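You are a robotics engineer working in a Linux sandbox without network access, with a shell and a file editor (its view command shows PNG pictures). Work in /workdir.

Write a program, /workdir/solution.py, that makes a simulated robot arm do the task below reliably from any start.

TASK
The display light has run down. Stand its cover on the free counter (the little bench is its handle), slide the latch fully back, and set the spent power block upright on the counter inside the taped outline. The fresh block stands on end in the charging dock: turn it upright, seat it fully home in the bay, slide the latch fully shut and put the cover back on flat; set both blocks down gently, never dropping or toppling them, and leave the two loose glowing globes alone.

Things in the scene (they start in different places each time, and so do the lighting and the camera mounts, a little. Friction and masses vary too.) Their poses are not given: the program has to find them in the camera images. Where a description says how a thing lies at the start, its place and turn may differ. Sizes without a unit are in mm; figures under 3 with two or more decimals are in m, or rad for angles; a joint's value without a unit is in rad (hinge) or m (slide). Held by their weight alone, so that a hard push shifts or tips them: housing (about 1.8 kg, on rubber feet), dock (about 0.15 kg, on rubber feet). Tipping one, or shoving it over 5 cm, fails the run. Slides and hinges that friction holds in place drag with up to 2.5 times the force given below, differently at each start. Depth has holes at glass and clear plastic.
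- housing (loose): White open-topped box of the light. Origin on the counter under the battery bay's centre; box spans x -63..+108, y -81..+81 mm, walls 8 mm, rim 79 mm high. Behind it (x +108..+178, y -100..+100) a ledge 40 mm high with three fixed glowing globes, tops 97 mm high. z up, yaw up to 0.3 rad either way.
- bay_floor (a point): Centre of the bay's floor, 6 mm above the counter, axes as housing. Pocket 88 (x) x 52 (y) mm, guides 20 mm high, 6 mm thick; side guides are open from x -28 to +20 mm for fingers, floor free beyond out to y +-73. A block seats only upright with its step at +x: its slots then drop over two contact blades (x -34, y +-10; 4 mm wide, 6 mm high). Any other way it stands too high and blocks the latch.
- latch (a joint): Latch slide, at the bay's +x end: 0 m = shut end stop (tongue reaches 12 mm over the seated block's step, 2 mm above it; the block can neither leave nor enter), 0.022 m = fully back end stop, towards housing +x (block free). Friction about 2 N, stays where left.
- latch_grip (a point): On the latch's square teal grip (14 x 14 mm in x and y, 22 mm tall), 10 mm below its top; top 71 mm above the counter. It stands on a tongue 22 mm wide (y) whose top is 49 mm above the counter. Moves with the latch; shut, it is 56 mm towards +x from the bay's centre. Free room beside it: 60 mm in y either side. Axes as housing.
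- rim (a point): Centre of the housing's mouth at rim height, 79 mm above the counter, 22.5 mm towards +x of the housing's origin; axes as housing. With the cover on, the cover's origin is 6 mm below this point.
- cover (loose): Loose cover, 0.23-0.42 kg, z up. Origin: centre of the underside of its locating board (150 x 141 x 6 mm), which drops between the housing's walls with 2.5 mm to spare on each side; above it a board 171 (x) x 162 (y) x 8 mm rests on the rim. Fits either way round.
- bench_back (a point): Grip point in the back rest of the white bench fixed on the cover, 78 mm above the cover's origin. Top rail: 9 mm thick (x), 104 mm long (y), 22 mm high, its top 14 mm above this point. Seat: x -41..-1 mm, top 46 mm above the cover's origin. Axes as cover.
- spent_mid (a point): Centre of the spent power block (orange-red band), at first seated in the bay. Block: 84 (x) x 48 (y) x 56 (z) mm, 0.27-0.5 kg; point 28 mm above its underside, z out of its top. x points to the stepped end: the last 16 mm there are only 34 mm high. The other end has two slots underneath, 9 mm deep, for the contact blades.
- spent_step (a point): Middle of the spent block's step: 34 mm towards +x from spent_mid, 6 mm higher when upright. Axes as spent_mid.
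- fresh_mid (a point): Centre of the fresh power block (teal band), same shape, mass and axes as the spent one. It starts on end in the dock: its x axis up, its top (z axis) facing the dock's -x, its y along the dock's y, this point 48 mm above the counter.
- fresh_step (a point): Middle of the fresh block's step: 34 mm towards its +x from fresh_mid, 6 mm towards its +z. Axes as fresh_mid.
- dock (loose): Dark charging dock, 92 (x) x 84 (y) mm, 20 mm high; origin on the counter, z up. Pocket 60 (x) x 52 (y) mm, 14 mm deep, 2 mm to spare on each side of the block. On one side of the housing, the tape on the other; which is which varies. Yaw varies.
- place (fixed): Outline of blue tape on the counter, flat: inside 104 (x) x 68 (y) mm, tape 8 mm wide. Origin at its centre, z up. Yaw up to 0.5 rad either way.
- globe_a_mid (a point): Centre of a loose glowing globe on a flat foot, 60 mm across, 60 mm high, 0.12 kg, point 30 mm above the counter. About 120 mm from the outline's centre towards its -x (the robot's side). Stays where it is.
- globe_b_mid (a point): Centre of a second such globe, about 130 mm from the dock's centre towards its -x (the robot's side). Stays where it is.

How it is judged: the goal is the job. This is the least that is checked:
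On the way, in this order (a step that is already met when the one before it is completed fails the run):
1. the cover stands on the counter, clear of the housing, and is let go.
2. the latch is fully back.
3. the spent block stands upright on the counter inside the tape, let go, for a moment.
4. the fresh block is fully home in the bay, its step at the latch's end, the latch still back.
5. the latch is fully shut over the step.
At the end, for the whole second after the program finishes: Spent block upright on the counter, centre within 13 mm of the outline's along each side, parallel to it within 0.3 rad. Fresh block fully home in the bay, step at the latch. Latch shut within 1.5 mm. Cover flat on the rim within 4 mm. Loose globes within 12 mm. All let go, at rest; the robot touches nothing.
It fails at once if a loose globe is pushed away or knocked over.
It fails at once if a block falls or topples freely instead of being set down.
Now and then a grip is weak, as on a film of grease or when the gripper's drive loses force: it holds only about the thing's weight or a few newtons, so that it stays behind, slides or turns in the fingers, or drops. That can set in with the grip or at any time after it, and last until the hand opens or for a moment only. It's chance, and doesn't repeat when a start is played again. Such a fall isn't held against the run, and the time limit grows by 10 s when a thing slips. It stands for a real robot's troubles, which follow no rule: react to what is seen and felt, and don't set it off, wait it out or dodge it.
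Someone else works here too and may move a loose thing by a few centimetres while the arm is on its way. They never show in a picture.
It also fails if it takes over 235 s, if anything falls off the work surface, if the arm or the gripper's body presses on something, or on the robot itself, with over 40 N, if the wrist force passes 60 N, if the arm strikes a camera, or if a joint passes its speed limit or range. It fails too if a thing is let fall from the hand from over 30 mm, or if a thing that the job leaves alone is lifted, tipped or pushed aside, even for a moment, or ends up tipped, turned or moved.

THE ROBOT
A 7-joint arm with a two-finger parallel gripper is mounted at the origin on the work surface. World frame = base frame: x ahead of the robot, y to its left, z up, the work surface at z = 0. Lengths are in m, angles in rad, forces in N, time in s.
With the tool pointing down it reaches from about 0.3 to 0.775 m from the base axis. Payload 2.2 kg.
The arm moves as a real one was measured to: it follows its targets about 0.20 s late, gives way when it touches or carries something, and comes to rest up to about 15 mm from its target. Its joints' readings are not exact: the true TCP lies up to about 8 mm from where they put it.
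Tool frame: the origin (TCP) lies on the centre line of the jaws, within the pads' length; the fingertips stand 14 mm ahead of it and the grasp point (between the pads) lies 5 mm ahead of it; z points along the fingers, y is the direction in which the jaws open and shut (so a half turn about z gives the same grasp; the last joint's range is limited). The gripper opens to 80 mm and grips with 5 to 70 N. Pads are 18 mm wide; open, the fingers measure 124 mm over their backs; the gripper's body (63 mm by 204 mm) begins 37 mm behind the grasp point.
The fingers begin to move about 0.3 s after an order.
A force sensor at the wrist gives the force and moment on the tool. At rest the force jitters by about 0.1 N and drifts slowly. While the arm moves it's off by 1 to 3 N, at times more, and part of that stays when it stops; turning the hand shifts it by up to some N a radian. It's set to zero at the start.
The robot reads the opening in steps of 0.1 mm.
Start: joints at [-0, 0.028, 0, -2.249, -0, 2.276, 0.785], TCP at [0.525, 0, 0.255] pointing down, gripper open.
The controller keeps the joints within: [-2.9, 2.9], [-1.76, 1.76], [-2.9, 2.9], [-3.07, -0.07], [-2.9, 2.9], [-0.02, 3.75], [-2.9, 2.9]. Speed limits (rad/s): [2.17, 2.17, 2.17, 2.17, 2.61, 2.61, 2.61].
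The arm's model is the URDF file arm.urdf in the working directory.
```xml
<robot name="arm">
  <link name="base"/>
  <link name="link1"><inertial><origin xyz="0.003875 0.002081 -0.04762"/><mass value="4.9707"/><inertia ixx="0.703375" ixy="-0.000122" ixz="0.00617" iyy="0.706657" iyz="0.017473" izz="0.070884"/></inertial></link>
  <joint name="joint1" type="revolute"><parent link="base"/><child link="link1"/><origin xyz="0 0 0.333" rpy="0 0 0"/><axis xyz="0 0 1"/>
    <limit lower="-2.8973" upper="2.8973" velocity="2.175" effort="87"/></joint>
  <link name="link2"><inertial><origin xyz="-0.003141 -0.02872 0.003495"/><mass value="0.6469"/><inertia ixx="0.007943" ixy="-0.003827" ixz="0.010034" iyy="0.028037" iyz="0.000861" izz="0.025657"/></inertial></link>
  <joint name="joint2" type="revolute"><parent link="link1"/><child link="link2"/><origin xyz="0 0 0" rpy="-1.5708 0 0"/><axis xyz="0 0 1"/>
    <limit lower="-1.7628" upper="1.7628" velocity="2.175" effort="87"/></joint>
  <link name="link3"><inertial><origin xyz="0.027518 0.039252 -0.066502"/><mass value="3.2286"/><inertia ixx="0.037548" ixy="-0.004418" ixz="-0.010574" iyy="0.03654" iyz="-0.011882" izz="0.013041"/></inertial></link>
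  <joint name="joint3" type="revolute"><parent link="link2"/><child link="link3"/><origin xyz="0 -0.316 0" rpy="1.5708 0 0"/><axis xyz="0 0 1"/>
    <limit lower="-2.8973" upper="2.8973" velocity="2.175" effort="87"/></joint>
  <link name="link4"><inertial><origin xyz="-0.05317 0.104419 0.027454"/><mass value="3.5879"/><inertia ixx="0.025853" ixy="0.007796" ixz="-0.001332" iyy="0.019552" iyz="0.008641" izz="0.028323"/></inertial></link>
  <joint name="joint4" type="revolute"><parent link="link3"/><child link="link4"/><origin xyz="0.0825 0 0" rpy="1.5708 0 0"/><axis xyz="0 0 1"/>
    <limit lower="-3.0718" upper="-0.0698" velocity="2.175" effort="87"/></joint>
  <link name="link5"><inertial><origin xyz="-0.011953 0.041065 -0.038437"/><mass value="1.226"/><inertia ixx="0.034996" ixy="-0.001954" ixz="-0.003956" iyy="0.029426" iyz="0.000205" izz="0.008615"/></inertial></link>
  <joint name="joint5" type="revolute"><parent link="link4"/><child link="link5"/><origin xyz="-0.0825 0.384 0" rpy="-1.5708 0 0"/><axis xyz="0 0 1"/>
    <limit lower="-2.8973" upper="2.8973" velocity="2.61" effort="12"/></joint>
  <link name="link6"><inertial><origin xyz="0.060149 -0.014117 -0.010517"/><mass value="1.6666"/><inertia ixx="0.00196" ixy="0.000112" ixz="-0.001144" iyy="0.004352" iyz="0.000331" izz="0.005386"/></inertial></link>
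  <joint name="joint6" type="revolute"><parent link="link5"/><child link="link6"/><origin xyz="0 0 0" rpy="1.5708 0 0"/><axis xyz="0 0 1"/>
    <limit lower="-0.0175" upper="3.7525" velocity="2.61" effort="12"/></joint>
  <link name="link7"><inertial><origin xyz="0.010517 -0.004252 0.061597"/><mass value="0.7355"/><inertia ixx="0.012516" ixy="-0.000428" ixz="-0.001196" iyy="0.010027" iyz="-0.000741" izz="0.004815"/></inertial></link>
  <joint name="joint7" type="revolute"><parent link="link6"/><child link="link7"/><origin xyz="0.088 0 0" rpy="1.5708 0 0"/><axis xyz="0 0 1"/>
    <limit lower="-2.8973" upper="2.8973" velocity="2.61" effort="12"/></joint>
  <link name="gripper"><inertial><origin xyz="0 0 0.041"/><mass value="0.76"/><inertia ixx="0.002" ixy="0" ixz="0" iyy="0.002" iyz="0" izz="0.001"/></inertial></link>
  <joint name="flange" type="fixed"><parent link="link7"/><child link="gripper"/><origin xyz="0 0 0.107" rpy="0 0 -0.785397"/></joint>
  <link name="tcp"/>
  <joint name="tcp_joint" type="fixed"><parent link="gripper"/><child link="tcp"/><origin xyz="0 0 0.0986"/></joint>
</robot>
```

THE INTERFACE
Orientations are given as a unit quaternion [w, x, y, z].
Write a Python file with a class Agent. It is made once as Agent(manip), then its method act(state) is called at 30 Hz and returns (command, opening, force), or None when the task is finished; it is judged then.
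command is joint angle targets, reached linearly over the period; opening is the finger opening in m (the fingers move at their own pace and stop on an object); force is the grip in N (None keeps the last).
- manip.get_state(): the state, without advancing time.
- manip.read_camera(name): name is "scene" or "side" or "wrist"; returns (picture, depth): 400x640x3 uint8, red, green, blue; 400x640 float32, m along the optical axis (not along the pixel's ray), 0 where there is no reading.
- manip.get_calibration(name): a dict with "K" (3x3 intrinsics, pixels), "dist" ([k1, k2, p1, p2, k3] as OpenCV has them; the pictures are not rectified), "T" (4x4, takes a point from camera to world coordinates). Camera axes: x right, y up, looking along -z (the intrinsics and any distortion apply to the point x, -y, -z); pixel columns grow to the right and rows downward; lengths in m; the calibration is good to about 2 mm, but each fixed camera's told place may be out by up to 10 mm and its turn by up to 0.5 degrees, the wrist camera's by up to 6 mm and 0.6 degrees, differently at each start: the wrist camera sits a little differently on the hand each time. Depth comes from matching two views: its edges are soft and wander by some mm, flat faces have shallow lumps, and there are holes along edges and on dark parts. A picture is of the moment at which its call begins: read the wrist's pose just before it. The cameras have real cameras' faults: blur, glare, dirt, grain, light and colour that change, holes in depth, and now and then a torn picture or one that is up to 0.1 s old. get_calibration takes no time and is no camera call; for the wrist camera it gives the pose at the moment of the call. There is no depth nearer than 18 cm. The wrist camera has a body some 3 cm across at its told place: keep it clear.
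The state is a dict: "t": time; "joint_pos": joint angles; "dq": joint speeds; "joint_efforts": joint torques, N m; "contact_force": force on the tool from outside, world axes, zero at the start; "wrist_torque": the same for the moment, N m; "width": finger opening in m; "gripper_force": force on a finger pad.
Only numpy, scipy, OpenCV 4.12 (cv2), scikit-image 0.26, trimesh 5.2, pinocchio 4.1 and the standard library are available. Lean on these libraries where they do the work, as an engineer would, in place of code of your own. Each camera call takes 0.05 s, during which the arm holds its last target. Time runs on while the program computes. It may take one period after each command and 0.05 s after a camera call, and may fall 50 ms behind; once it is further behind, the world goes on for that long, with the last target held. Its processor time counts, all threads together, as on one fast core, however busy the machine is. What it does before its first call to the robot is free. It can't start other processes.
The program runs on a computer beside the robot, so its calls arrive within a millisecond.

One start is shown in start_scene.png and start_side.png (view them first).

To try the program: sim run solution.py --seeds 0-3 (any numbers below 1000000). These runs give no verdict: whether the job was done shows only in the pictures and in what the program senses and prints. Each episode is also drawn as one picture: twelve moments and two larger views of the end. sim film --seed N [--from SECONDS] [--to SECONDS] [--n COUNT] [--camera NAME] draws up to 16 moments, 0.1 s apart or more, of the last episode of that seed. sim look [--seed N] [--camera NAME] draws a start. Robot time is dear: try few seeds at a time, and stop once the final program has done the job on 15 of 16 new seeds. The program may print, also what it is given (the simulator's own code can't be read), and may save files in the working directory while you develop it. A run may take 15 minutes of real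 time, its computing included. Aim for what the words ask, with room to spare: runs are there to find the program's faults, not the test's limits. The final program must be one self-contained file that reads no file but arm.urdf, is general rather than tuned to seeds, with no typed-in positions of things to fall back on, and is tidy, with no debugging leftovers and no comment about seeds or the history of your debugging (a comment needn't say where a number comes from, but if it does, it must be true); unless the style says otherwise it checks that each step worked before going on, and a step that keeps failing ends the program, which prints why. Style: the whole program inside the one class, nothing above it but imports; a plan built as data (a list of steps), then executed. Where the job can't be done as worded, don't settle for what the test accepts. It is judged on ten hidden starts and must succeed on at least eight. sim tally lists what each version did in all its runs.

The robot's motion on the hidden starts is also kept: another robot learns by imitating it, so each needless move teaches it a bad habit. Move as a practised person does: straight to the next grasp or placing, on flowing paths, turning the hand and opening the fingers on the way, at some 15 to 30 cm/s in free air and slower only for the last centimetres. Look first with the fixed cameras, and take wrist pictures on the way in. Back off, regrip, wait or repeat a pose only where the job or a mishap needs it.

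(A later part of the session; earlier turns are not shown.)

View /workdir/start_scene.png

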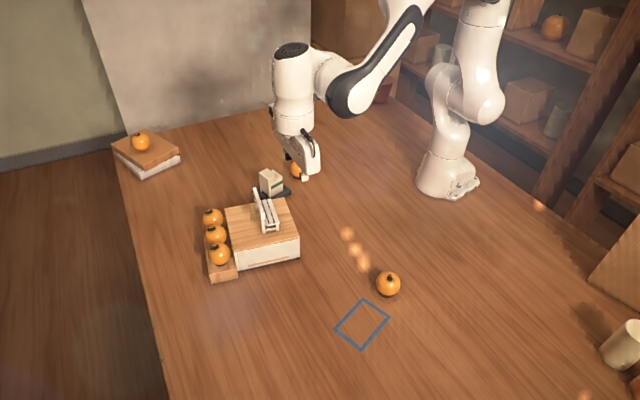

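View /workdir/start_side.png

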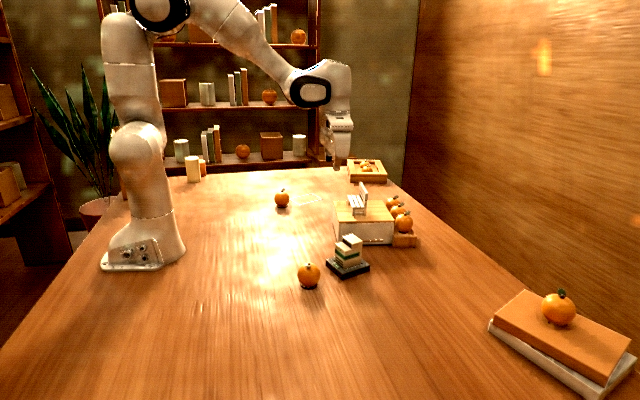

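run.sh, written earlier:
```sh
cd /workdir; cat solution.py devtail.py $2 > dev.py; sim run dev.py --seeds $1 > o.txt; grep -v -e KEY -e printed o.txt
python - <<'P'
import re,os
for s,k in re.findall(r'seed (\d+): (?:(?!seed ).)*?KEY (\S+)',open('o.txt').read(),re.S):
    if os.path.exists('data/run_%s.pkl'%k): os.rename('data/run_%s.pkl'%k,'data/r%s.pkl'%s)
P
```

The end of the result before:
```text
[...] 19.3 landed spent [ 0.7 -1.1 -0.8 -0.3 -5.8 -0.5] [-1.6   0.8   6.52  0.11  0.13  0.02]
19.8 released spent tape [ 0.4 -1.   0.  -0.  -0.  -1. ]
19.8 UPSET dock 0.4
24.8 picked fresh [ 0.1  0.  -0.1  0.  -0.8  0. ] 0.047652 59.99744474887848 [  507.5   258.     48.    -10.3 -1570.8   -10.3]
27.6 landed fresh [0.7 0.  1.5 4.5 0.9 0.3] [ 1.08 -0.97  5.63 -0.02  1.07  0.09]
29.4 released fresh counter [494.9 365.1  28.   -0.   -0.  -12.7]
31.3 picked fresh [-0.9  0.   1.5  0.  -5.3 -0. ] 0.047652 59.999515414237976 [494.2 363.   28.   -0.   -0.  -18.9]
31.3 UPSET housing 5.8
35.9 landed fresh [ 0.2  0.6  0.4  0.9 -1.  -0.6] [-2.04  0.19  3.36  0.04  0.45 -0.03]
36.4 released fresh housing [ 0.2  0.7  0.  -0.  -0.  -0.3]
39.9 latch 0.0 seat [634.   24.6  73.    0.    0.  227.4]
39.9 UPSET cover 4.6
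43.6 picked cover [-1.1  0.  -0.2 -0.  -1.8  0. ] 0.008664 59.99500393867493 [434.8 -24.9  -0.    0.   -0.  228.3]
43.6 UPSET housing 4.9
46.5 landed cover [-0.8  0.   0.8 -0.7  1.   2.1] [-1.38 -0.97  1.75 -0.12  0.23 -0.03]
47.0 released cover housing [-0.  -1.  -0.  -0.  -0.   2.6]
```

```bash
cd /workdir; python - <<'E'
from ed import *
edit(("""        usable = (radius > 0.34) & (radius < 0.68) & (room > (0.08 if name == "cover" else 0.03))
""","""        nearest, half_size = (0.315, 0.08) if name == "cover" else (0.34, 0.025)
        usable = (radius > nearest) & (radius < 0.68) & (room > half_size)
"""))
E
cat > f_drop.py <<'E'

_B2 = Agent
class Agent(_B2):
    def lower(s, goal, base=None):
        s.n = getattr(s, 'n', -1) + 1
        if s.n == MODES[int(s.key[-2:]) % len(MODES)]:
            s.arm = (s.target[:2, 3].copy(), np.linalg.norm((goal() - s.target)[:2, 3]) * np.random.uniform(.02, .8)); print('DROP', s.n, s.held, s.arm[1])
        return (yield from super().lower(goal, base))
    def search(s, name):
        yield from super().search(name); s.ev('found', name, s.v6(s.at[name]), s.at[name][2, :3].round(2), s.rests_on[name])
    def fault(s, r):
        if getattr(s, 'arm', None) and np.linalg.norm(s.target[:2, 3] - s.arm[0]) > s.arm[1]: s.arm = None; s.till = s.state['t'] + .2
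        return (r[0], s.held_width + .004, r[2]) if s.state['t'] < getattr(s, 'till', -1) else r
MODES = [1, 2, 3]
E
bash run.sh 15-18 f_drop.py; python show.py 15,16,17,18 e 14 200
```

```text
seed 15: ran (52.53 s, 2.09 s of it while the program computed)
  peaks (forces smoothed over 0.04 s; joint_speed as a share of its limit): {'wrist_N': 9.99, 'joint_speed': 0.63}
    DROP 3 fresh 0.04057472858691729
    28.6 s, seat the fresh block in the bay: the fresh slipped from the fingers; trying again.
    END 50.8
seed 16: ran (48.6 s, 1.98 s of it while the program computed)
  peaks (forces smoothed over 0.04 s; joint_speed as a share of its limit): {'wrist_N': 36.32, 'joint_speed': 0.78}
    26.4 s, seat the fresh block in the bay: the fresh is not where it was let go; trying again.
    DROP 3 fresh 0.05137681960817233
    33.3 s, seat the fresh block in the bay: the fresh slipped from the fingers; trying again.
    39.6 s, seat the fresh block in the bay: the hand ran into something; trying again.
    42.0 s, seat the fresh block in the bay: the hand ran into something; trying again.
    44.5 s, seat the fresh block in the bay: the hand ran into something; trying again.
    Giving up: could not seat the fresh block in the bay: the hand ran into something.
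    END 47.0
seed 17: ran (53.31 s, 2.02 s of it while the program computed)
  peaks (forces smoothed over 0.04 s; joint_speed as a share of its limit): {'wrist_N': 14.56, 'joint_speed': 0.83}
    DROP 1 spent 0.13712594486268387
    15.2 s, set the spent block in the outline: the spent slipped from the fingers; trying again.
    END 51.5
seed 18: ran (46.7 s, 1.57 s of it while the program computed)
  peaks (forces smoothed over 0.04 s; joint_speed as a share of its limit): {'wrist_N': 9.48, 'joint_speed': 0.77}
    DROP 2 fresh 0.057120189252617325
    23.3 s, seat the fresh block in the bay: the fresh slipped from the fingers; trying again.
    END 45.0
seed 15 drawn, picture: /workdir/pics/film_40_15.png
seed 16 drawn, picture: /workdir/pics/film_40_16.png
seed 17 drawn, picture: /workdir/pics/film_40_17.png
seed 18 drawn, picture: /workdir/pics/film_40_18.png
4 run
== seed 15
16.1 landed spent [ 0.2 -0.9 -0.4 -1.4 -1.2  0.1] [-0.13 -0.19  1.35 -0.01  0.05 -0.01]
16.6 released spent tape [ 0.  -0.8  0.  -0.  -0.   0.1]
21.2 picked fresh [ 0.2  0.  -0.5 -0.  -0.5 -0. ] 0.047652 59.98460233211517 [  467.5   238.     48.    144.3 -1566.    144.3]
23.9 landed fresh [ 1.4  0.7 -0.9  3.6  0.8  1. ] [-0.59 -0.77  3.89 -0.16  0.77  0.06]
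25.6 released fresh counter [420.  335.6  28.   -0.    0.  181.6]
27.2 picked fresh [-2.2  0.   1.3 -0.  -7.   0. ] 0.047652 59.997650384902954 [418.5 333.8  28.   -0.    0.  177.1]
32.7 found fresh [466.1 212.9  48.3   0.   -0.  190.4] [0. 0. 1.] counter
35.5 picked fresh [-1.3 -0.   0.5  0.  -1.7 -0. ] 0.047652 59.99950289726257 [464.4 212.1  48.3   0.   -0.  184.1]
39.1 landed fresh [-0.   0.   0.3  0.9 -0.4 -0.7] [-1.89  0.01  4.34 -0.1   0.44 -0.03]
39.6 released fresh housing [-0.1  0.1  0.   0.  -0.  -0.9]
43.1 latch 0.0 seat [ 572.6    7.9   73.     0.    -0.  -254.7]
46.4 picked cover [ 0.4  0.  -0.3  0.  -1.1  0. ] 0.008664 59.99971032142639 [ 360.2   19.9   -0.     0.    -0.  -256.2]
49.3 landed cover [ 0.5 -0.9 -0.4 -1.3 -1.7 -0.4] [-1.77  1.16  5.37  0.12  0.45 -0.04]
49.8 released cover housing [ 1.1  0.7  0.   0.  -0.  -0.5]
== seed 16
16.6 landed spent [ 0.3  0.7 -1.9 -0.1 -4.4 -1.2] [-0.81 -0.53  5.77 -0.13  0.27  0.02]
17.0 released spent tape [ 0.1  0.8  0.   0.   0.  -2.1]
21.9 picked fresh [ 0.4 -0.  -0.2  0.  -1.3 -0. ] 0.047652 59.78873621774255 [  506.2  -349.4    48.    212.6 -1560.3   212.6]
24.5 landed fresh [-0.1 -0.3  1.2 -4.   0.7  0.1] [-0.9   0.77  4.51 -0.07  0.9  -0.18]
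29.0 found fresh [ 525.2 -235.4   26.3   49.6  -47.6  206.6] [0.05 0.04 1.  ] counter
31.9 picked fresh [-1.3 -0.   1.3  0.  49.8  0. ] 0.047652 59.76104557514191 [ 523.3 -232.6   26.3   50.4  -46.8  240.4]
37.4 found fresh [ 560.5 -107.5   28.2    0.     0.   168.5] [-0.  0.  1.] counter
== seed 17
19.8 found spent [ 501.4 -214.9   28.1    0.    -0.  -172.7] [0. 0. 1.] counter
22.6 picked spent [-1.3 -0.   0.8  0.  -1.8 -0. ] 0.047652 59.98642086982727 [ 500.2 -214.3   28.1    0.    -0.  -192.3]
24.5 landed spent [ 0.1 -0.2  0.7  2.  -0.7  1. ] [ 0.16 -0.21 -0.   -0.   -0.03  0.  ]
25.0 released spent tape [-0.2  0.1  0.  -0.  -0.   1.4]
29.6 picked fresh [ 0.4 -0.  -0.5  0.  -1.  -0. ] 0.047652 59.99162256717682 [  414.3   274.1    48.   -196.1 -1561.9  -196.1]
32.3 landed fresh [ 0.8  0.2 -0.3  2.2  0.8  3. ] [-0.43 -0.03  4.4   0.17  0.84  0.08]
34.1 released fresh counter [ 403.9  171.9   28.     0.    -0.  -247.7]
36.0 picked fresh [-0.4 -0.   0.6  0.  -5.  -0. ] 0.047652 59.9988716840744 [ 403.4  170.7   28.     0.    -0.  -256.3]
39.8 landed fresh [ 0.   0.   0.3  0.5 -0.4  1. ] [-1.46  0.22  4.43 -0.04  0.35  0.01]
40.2 released fresh housing [-0.1  0.1  0.   0.  -0.   0.7]
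43.8 latch 0.0 seat [611.8 -26.5  73.    0.   -0.  -70.7]
47.1 picked cover [-0.2  0.  -0.   0.  -1.4 -0. ] 0.008664 60.00118553638458 [404.8 -25.1  -0.    0.   -0.  -73.4]
50.1 landed cover [ 0.4 -1.   0.2 -1.6 -2.2  1. ] [-2.76  0.73  6.77 -0.03  0.65 -0.  ]
50.5 released cover housing [ 0.7  0.5  0.  -0.   0.   1.1]
== seed 18
16.3 landed spent [ 0.6 -0.8 -0.4 -0.4 -3.1 -0.3] [-0.8   0.99  5.61  0.08  0.37 -0.06]
16.8 released spent tape [ 0.5 -0.6 -0.  -0.   0.  -0.8]
21.5 picked fresh [ 0.4  0.  -0.4 -0.  -0.7 -0. ] 0.047652 59.982393980026245 [  522.    312.8    48.   -214.1 -1560.2  -214.1]
26.4 found fresh [ 519.6  403.9   28.9   68.9  -31.5 -367. ] [0.02 0.07 1.  ] counter
29.2 picked fresh [-1.5  0.   1.   0.  17.2  0. ] 0.047652 59.59732737754166 [ 523.   404.    28.9   68.5  -32.4 -393.3]
33.3 landed fresh [-0.5  0.2  2.1  1.1  0.8 -0.5] [-4.79 -0.15  7.89 -0.14  1.05 -0.08]
33.8 released fresh housing [-0.8  0.7  0.  -0.  -0.   2.4]
37.2 latch 0.0 seat [ 540.7   31.5   73.     0.    -0.  -248.1]
40.6 picked cover [ 0.7  0.  -0.3 -0.  -0.8  0. ] 0.008664 59.99863564968109 [ 345.4  110.     0.    -0.     0.  -248. ]
43.5 landed cover [-0.2 -0.9 -0.6 -1.1  1.2  3.2] [-3.03 -0.47  5.96 -0.08  0.67  0.02]
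44.0 released cover housing [ 0.7 -0.2  0.   0.  -0.   3.4]
```

```bash
cd /workdir; python show.py 16 fv 24 40; for s in 8 9 10 11 12 13 14 15 17; do python - <<E
import pickle,numpy as np
L=pickle.load(open('data/r$s.pkl','rb'))
print([(e[2],round(f['q'],2)) for e in L['ev'] if e[1]=='released' for f in L['fits'] if abs(f['t']-e[0])<.2])
E
done
```

View /workdir/b.png

```text
== seed 16
26.3    #25 fresh [  1.7   3.9   0.2  -0.   -0.  -72.2] q0.00 v0.00 z0.039
26.4    #26 fresh [ 0.7 -1.8  0.   0.  -0.  63.2] q0.00 v0.00 z0.039
26.4    #27 fresh [ 0.5 -1.4 -0.   0.  -0.  47.3] q0.00 v0.00 z0.039
26.9    #28 fresh [0. 0. 0. 0. 0. 0.] q0.00 v0.00 z0.039
29.0    #29 fresh [0. 0. 0. 0. 0. 0.] q0.00 v0.00 z0.269
30.3    #30 fresh [-5.   1.1 -1.1 -0.  -0.  37.8] q0.52 v0.19 z0.122
30.4    #30 fresh [-5.   1.1 -1.1 -0.  -0.  37.8] q0.52 v0.19 z0.122
30.7    #31 fresh [ 0.4 -0.2  0.7  0.   0.  30.5] q0.55 v0.04 z0.091
31.0    #32 fresh [-2.   1.1  1.3 -0.  -0.   0.2] q0.46 v0.09 z0.067
31.9    #33 fresh [ 0.6  2.7  1.1 -0.  -0.  -6.8] q0.59 v0.00 z0.043
31.9    #33 fresh* [  0.7  -0.4  -1.8   0.2 -30.7 -14.1] q0.71 v0.00 z0.043
32.5    #34 fresh* [ 0.   0.  -0.1 -0.1 -4.6 -2.5] q0.82 v0.11 z0.052
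34.6    #35 fresh [0. 0. 0. 0. 0. 0.] q0.00 v0.00 z0.154
37.4    #37 fresh [-0.4  1.1  0.1 -0.   0.  -4.4] q0.71 v0.00 z0.270
38.7    #38 fresh [ -1.8   0.   -0.2   0.   -0.  -13.8] q0.51 v0.20 z0.144
38.8    #38 fresh [ -1.8   0.   -0.2   0.   -0.  -13.8] q0.51 v0.20 z0.144
39.1    #39 fresh [-0.3  0.1  0.3 -0.   0.  -1.8] q0.94 v0.03 z0.108
39.4    #40 fresh [-0.2 -0.2 -0.  -0.   0.   1.5] q0.94 v0.01 z0.087
[('cover', np.float64(0.78)), ('spent', np.float64(0.87)), ('fresh', np.float64(0.44)), ('fresh', np.float64(0.73)), ('cover', np.float64(0.68))]
[('cover', np.float64(0.7)), ('spent', np.float64(0.85)), ('fresh', 0.0), ('fresh', np.float64(0.24)), ('fresh', np.float64(0.71)), ('cover', np.float64(0.68))]
[('cover', np.float64(0.79)), ('spent', np.float64(0.82)), ('fresh', np.float64(0.53)), ('fresh', np.float64(0.73)), ('cover', np.float64(0.77))]
[('cover', np.float64(0.88)), ('spent', np.float64(0.86)), ('fresh', np.float64(0.21)), ('fresh', np.float64(0.6)), ('cover', np.float64(0.87))]
[('cover', np.float64(0.77)), ('spent', np.float64(0.8)), ('fresh', np.float64(0.54)), ('fresh', np.float64(0.66)), ('cover', np.float64(0.37))]
[('cover', np.float64(0.45)), ('spent', np.float64(0.81)), ('fresh', np.float64(0.34)), ('fresh', np.float64(0.72)), ('cover', np.float64(0.6))]
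[('cover', np.float64(0.82)), ('spent', np.float64(0.87)), ('fresh', np.float64(0.33)), ('fresh', np.float64(0.61)), ('cover', np.float64(0.8))]
[('cover', np.float64(0.64)), ('spent', np.float64(0.77)), ('fresh', np.float64(0.25)), ('fresh', np.float64(0.7)), ('cover', np.float64(0.6))]
[('cover', np.float64(0.7)), ('spent', np.float64(0.8)), ('fresh', np.float64(0.48)), ('fresh', np.float64(0.72)), ('cover', np.float64(0.71))]
```

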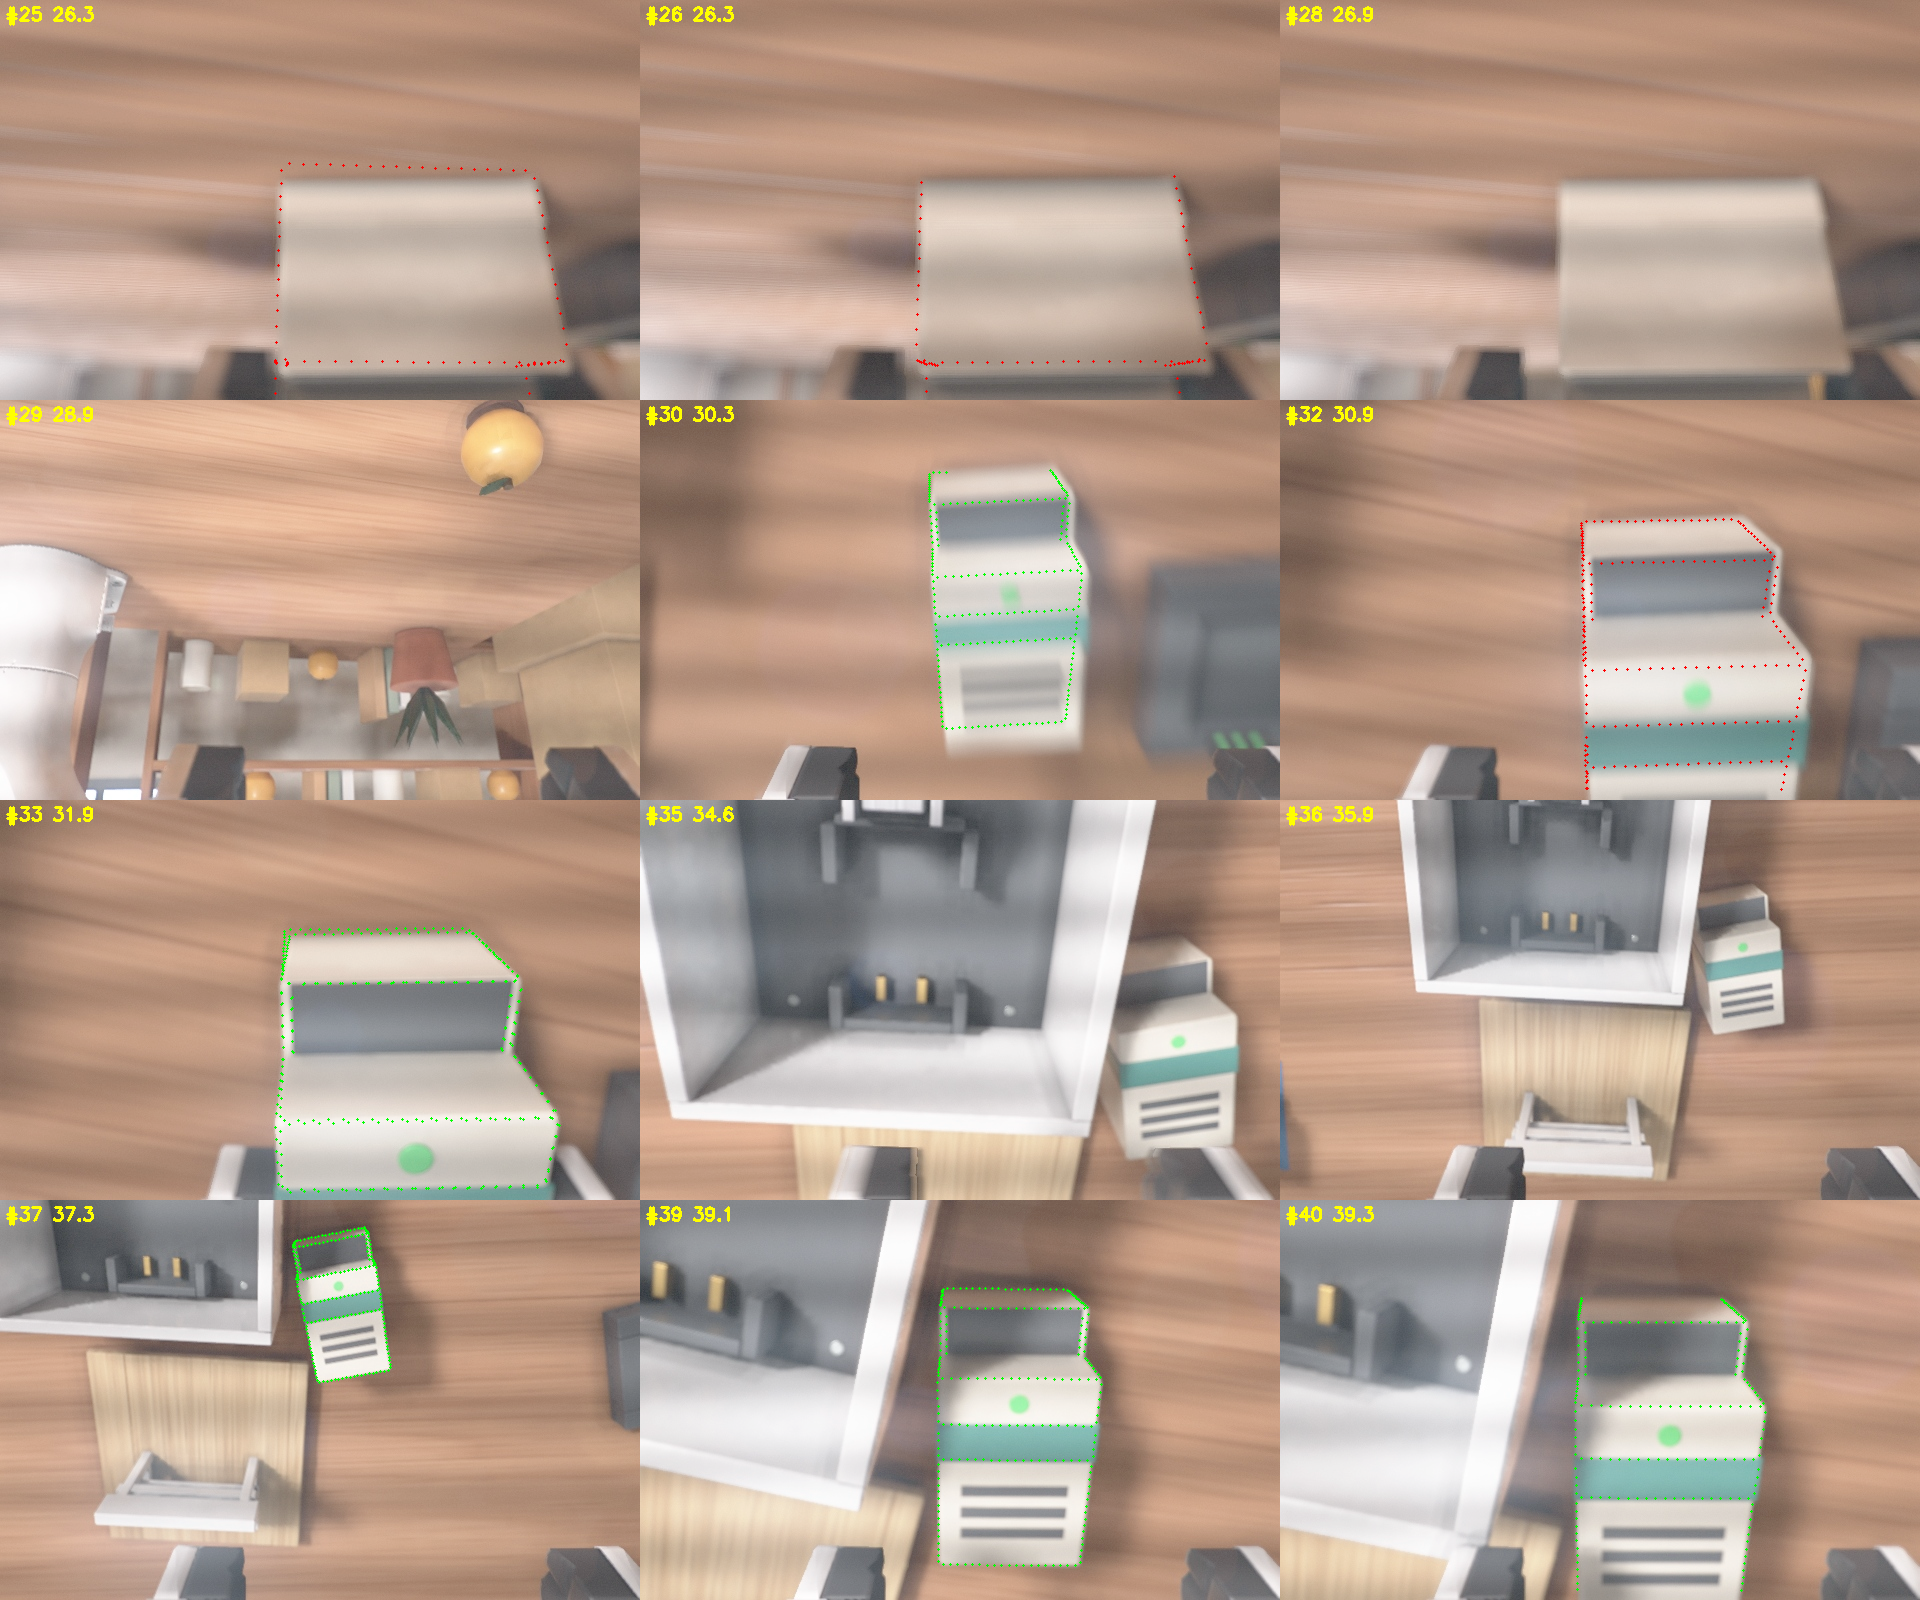

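```bash
cd /workdir; python - <<'E'
from ed import *
method('make_upright','''
    def make_upright(self, name, base):
        """Tip a block by quarter turns, and swing it round if need be, until it can be carried."""
        for _ in range(8):
            up = self.up_axis(self.at[name])
            grasps = self.tipping_grasps(up) if up[2] < 1 else [self.top_grasp(), self.top_grasp(np.pi)]
            grasp = self.easiest(name, grasps)
            shift = self.room_needed(name, grasp)
            if shift.any():
                yield from self.drag(name, shift)
            elif up[2] < 1:
                yield from self.pick(name, grasp)
                yield from self.tip(name, up, self.at[base])
            elif grasp is not grasps[0]:
                yield from self.pick(name, grasp)
                spot = self.free_spot(name, self.levelled(name), (-1.5, 1.5), self.at[base])
                yield from self.put_down(lambda: spot)
                yield from self.release("counter")
            else:
                return
        raise self.Mishap("the block will not stand upright")

    @staticmethod
    def next_up(up):
        """The axis of a block that should point up after its next quarter turn."""
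        return np.array([0, 0, 1.0] if up[0] else [1.0, 0, 0])

    def tipping_grasps(self, up):
        new_up, frame = self.next_up(up), np.eye(4)
        frame[:3, :3] = np.c_[-new_up, np.cross(new_up, up), up]
        frame[:3, 3] = (up + new_up) * [0.014, 0.006, 0.010]
        return [frame @ self.pose(pitch=-lean) @ self.pose(yaw=yaw) @ self.DOWN
                for lean, yaw in product((self.PICK_LEAN, 0), (0, np.pi))]
''')
method('tip','''
    def tip(self, name, up, onward):
        """Give the held block a quarter turn and let it go on the counter.

        The wrist makes most of the turn in the air. For the rest, the block is lowered about its
        edge on the counter, pivoting between lightly closed fingers.
        """
        new_up = self.next_up(up)
        axis = np.cross(new_up, up)
        flat = self.levelled(name) @ self.screw(np.r_[0, 0, 0, axis * np.pi / 2])
        flat[2, 3] = new_up @ self.BLOCK_HALF
        edge = self.pose(*(-(up + new_up) * self.BLOCK_HALF))

        def hand_at(share):
            """The hand's pose relative to the flat block, with a share of the pivot still to go."""
            grasp = np.linalg.inv(self.grip)
            angle = max(np.arctan2(-grasp[:3, 2] @ up, -grasp[:3, 2] @ new_up) - self.PLACE_LEAN, 0)
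            hand, on_arc = (edge @ self.screw(np.r_[0, 0, 0, -axis * angle * part])
                            @ np.linalg.inv(edge) @ grasp for part in (1, share))
            hand[:3, 3] = on_arc[:3, 3]
            return hand

        spot = self.free_spot(name, flat, (0, -0.4, 0.4, -0.8, 0.8, -1.5, 1.5), onward,
                              [hand_at(0)] + [self.top_grasp()] * int(new_up[2]))
        yield from self.lower(lambda: spot @ hand_at(1))
        arc = [(self.pose(z=-0.004) @ spot @ hand_at(share), 0.06) for share in (0.75, 0.5, 0.25, 0)]
        grip = np.linalg.inv(hand_at(0))
        self.held, self.squeeze = None, 12
        yield from self.move(arc + [(self.pose(z=-0.004) @ arc[-1][0], self.SLOW)])
        self.hold_here()
        self.at[name] = self.hand() @ grip
        too_high = (self.at[name] - spot)[2, 3] > 0.005
        yield from self.open(self.held_width + 0.02, self.held_width + 0.002)
        if too_high:
            raise self.Mishap("the block did not come down flat")
        self.at[name], self.rests_on[name] = self.levelled(name), "counter"

    def room_needed(self, name, grasp):
        """How far a fallen block must be shifted before the hand fits round it."""
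        if self.rests_on[name] != "counter":
            return np.zeros(3)
        tight, roomy = (self.obstacle_map(margin, name) for margin in (0, 0.015))
        hand = self.apply(self.squared(name) @ grasp, self.hand_points)
        block = self.apply(self.at[name], self.skins[name][0][::5])

        def fits(points, heights):
            return (points[:, 2] > heights[self.cells(points)] - 0.002).all()

        if fits(hand, tight):
            return np.zeros(3)
        for way, angle in product(np.arange(0.02, 0.13, 0.01), np.arange(16) * np.pi / 8):
            shift = way * np.array([np.cos(angle), np.sin(angle), 0])
            if fits(hand + shift, roomy) and all(fits(block + shift * k, tight) for k in (0.5, 1)):
                return shift
        raise self.Mishap(f"there is no room to grip the {name}")

    def drag(self, name, shift):
        """Slide a block over the counter by pressing the shut fingertips on its top."""
        top = self.apply(self.at[name], self.skins[name][0])[:, 2].max()
        touch = self.pose(*self.at[name][:2, 3], top + 0.009) @ self.DOWN
        self.opening, self.touching = 0.0, False
        yield from self.move(self.route(touch, 0.03) + [(self.pose(z=0.004) @ touch, 0.07)])
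        calm = self.wrench(4)[2]
        self.touching = True
        yield from self.move([(self.pose(z=-0.025) @ touch, 0.025)],
                             until=lambda: self.wrench(2)[2] - calm > 12)
        yield from self.move([(self.pose(*1.5 * shift) @ self.target, 0.05)],
                             until=lambda: (self.hand() - touch)[:3, 3] @ shift > shift @ shift)
        self.hold_here()
        del self.rests_on[name]
        yield from self.search(name)
''')
edit(("""            level = self.levelled(name)
            level[2, 3] = self.at[name][2, 3]
            grasp, opening = np.linalg.inv(self.at[name]) @ level @ grasp, 0.08
""","""            grasp, opening = np.linalg.inv(self.at[name]) @ self.squared(name) @ grasp, 0.078
"""),
("""        if name != "cover":
            self.see(name, view)
""","""        if name != "cover" and not self.see(name, view) and self.is_level(self.at[name]):
            view = self.wrist_view()
            if not self.see(name, view) and support == "counter":
                raise self.Mishap(f"the {name} is not in the fingers as expected")
"""),
("""onward=None, grasp=None):""","""onward=None, grasps=None):"""),
("""        grasp = np.linalg.inv(self.grip) if grasp is None else grasp
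""","""        grasps = grasps or [np.linalg.inv(self.grip)]
"""),("self.to_vector(flat @ grasp)","self.to_vector(flat @ grasps[0])"),
("""        thing, hand = self.skins[name][0][::7], self.apply(grasp, self.hand_points)
""","""        thing = self.skins[name][0][::7]
        hand = np.vstack([self.apply(grasp, self.hand_points) for grasp in grasps])
"""),("self.reachable(spot @ grasp)","self.reachable(spot @ grasps[0])"),
("""        yield from self.withdraw(max(0.27 - self.target[2, 3], 0.01))
        others = [other for other in self.at if other != name]
""","""        self.at[name], self.opening, self.touching = last, 0.068, False
        x, y, z, yaw = self.to_vector(self.target)[:4]
        yield from self.move([(self.pose(z=max(0.17 - z, 0)) @ self.target, 0.18),
                              (self.to_pose([x, y, 0.27, yaw]), 0.18)])
        yield from self.wait(self.LAG)
        others = [other for other in self.at if other != name]
"""),
)
method('levelled','''
    def squared(self, name):
        """The pose of a thing with its tilt taken out."""
        pose = self.at[name].copy()
        up = np.array([0, 0, 1.0]) if name == "cover" else self.up_axis(pose)
        pose[:3, :3] = self.turn_onto(pose[:3, :3] @ up, [0, 0, 1]) @ pose[:3, :3]
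        return pose

    def levelled(self, name):
        """The pose of a thing if it stood on the counter, on the face that is now lowest."""
        pose = self.squared(name)
        pose[2, 3] = 0 if name == "cover" else np.abs(pose[2, :3]) @ self.BLOCK_HALF
        return pose
''')
E
sed 's/^MODES.*/MODES=[3]/; s/np.random.uniform(.02, .8)/.2/' f_drop.py > f1.py; sed 's/^MODES.*/MODES=[0,4]/' f_drop.py > f2.py
bash run.sh 16 f1.py; bash run.sh 19-21 f2.py; python show.py 16 e 24 200;python show.py 19,20,21 e | grep -e cover -e ==
```

```text
seed 16: ran (59.35 s, 2.02 s of it while the program computed)
  peaks (forces smoothed over 0.04 s; joint_speed as a share of its limit): {'wrist_N': 18.16, 'joint_speed': 0.79}
    DROP 3 fresh 0.05249528993182985
    29.0 s, seat the fresh block in the bay: the fresh slipped from the fingers; trying again.
    END 57.6
seed 16 drawn, picture: /workdir/pics/film_41_16.png
1 run
seed 19: ran (58.83 s, 2.08 s of it while the program computed)
  peaks (forces smoothed over 0.04 s; joint_speed as a share of its limit): {'wrist_N': 10.28, 'joint_speed': 0.8}
    DROP 0 cover 0.055905826812094626
    4.7 s, stand the cover on the counter: the cover slipped from the fingers; trying again.
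    32.8 s, seat the fresh block in the bay: the grip is weak; trying again.
    END 57.1
seed 20: ran (16.11 s, 1.34 s of it while the program computed)
  peaks (forces smoothed over 0.04 s; joint_speed as a share of its limit): {'wrist_N': 23.78, 'joint_speed': 0.53}
    DROP 0 cover 0.06565428399578696
    5.0 s, stand the cover on the counter: the cover slipped from the fingers; trying again.
    6.9 s, stand the cover on the counter: the hand ran into something; trying again.
    10.2 s, stand the cover on the counter: no grasp of the cover is within reach; trying again.
    12.2 s, stand the cover on the counter: no grasp of the cover is within reach; trying again.
    13.4 s, stand the cover on the counter: no grasp of the cover is within reach; trying again.
    Giving up: could not stand the cover on the counter: no grasp of the cover is within reach.
    END 14.5
seed 21: ran (54.9 s, 1.57 s of it while the program computed)
  peaks (forces smoothed over 0.04 s; joint_speed as a share of its limit): {'wrist_N': 10.01, 'joint_speed': 0.79}
    21.6 s, seat the fresh block in the bay: the grip is weak; trying again.
    24.2 s, seat the fresh block in the bay: the grip is weak; trying again.
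    DROP 4 fresh 0.06522468524258718
    28.5 s, seat the fresh block in the bay: the fresh slipped from the fingers; trying again.
    46.0 s, put the cover back: the grip is weak; trying again.
    END 53.2
seed 19 drawn, picture: /workdir/pics/film_44_19.png
seed 20 drawn, picture: /workdir/pics/film_44_20.png
seed 21 drawn, picture: /workdir/pics/film_44_21.png
3 run
== seed 16
24.4 landed fresh [-0.2 -0.2  1.3 -3.8  0.9 -0. ] [-0.9   0.77  4.7  -0.01  0.96 -0.16]
27.6 picked fresh [-2.  -0.   2.4  0.  -7.4  0. ] 0.047652 60.00072956085205 [ 523.4 -234.3   28.     0.     0.   285.9]
33.1 found fresh [559.8 -98.3  28.1  -0.    0.   12.5] [-0.  0.  1.] counter
39.5 found fresh [ 514.1 -100.    28.1    0.     0.    10.7] [-0.  0.  1.] counter
42.4 picked fresh [-0.5 -0.   0.6 -0.  -1.2 -0. ] 0.047652 59.99480366706848 [513.  -99.7  28.1   0.    0.   12.6]
46.0 landed fresh [-0.2  0.2  0.7  1.1 -0.4  0.4] [-2.24  0.01  3.7   0.03  0.45  0.01]
46.5 released fresh housing [-0.2  0.4 -0.   0.   0.   0.3]
50.0 latch 0.0 seat [642.3   7.7  73.    0.   -0.  -77.1]
53.3 picked cover [ 0.5  0.   0.4 -0.   1.1 -0. ] 0.008664 59.99991416931152 [645.2 214.4  -0.    0.   -0.  -80.2]
56.1 landed cover [ 0.1  0.3  0.2 -0.   0.   3.2] [-2.47  0.45  4.01  0.04  0.43  0.  ]
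56.6 released cover housing [-0.5  0.2  0.   0.  -0.   3.4]
== seed 19
3.3 picked cover [ 0.2  0.   0.2 -0.  -1.8  0. ] 0.008664 59.99484837055206 [ 622.8    9.2   73.     0.    -0.  -256.2]
8.9 found cover [ 492.5   37.6   44.5  -77.5 -612.1 -252.2] [0.58 0.   0.82] counter
13.8 picked cover [-0.   0.  -0.9 -0.  -2.4  0. ] 0.008664 59.97393071651459 [ 491.4   36.3   44.5  -76.9 -612.1 -250.3]
16.8 landed cover [-0.9 -0.5 -2.3 -3.4  2.8  1.3] [-2.56 -0.48  9.49  0.1   0.63 -0.02]
17.3 released cover counter [ 420.3   49.1   -0.    -0.     0.  -258.8]
52.9 picked cover [ 0.1  0.   0.1 -0.  -1.6 -0. ] 0.008664 59.997432231903076 [ 420.3   49.3    0.    -0.     0.  -261.2]
55.7 landed cover [-0.2 -1.1  0.3 -1.8  1.9  1.9] [-1.55 -0.34  3.49  0.    0.33  0.  ]
56.1 released cover housing [ 1.1 -0.3  0.  -0.   0.   1.5]
== seed 20
3.5 picked cover [ 1.1  0.   0.1  0.   1.  -0. ] 0.008664 59.995490312576294 [606.6 -33.   73.    0.    0.   29.9]
10.2 found cover [ 475.2  -35.9   39.6    9.4 -559.3   11.3] [0.53 0.01 0.85] counter
== seed 21
3.3 picked cover [ 0.1  0.   0.1  0.  -2.1 -0. ] 0.008664 59.99866783618927 [ 610.4  -28.6   73.     0.    -0.  -231.6]
6.0 landed cover [-0.2 -0.7 -0.1 -2.9  1.3 -2.4] [-1.31 -0.59  4.48 -0.    0.27  0.02]
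6.4 released cover counter [ 630.5  169.5    0.    -0.     0.  -232.6]
45.6 picked cover [ 0.4  0.   0.3 -0.   1.2 -0. ] 0.008664 59.997201561927795 [ 630.4  169.5   -0.    -0.     0.  -231.8]
47.9 found cover [ 630.4  169.3   -0.    -0.     0.  -226.2] [-0. -0.  1.] counter
49.0 picked cover [ 0.3 -0.  -1.4  0.   2.3  0. ] 0.008664 59.996543526649475 [ 630.4  169.3   -0.    -0.     0.  -226.2]
51.8 landed cover [-0.3  0.4  0.2 -0.2  0.4  3.2] [-1.96 -0.29  4.2  -0.01  0.46  0.01]
52.2 released cover housing [-0.6 -0.3  0.   0.   0.   4.1]
```

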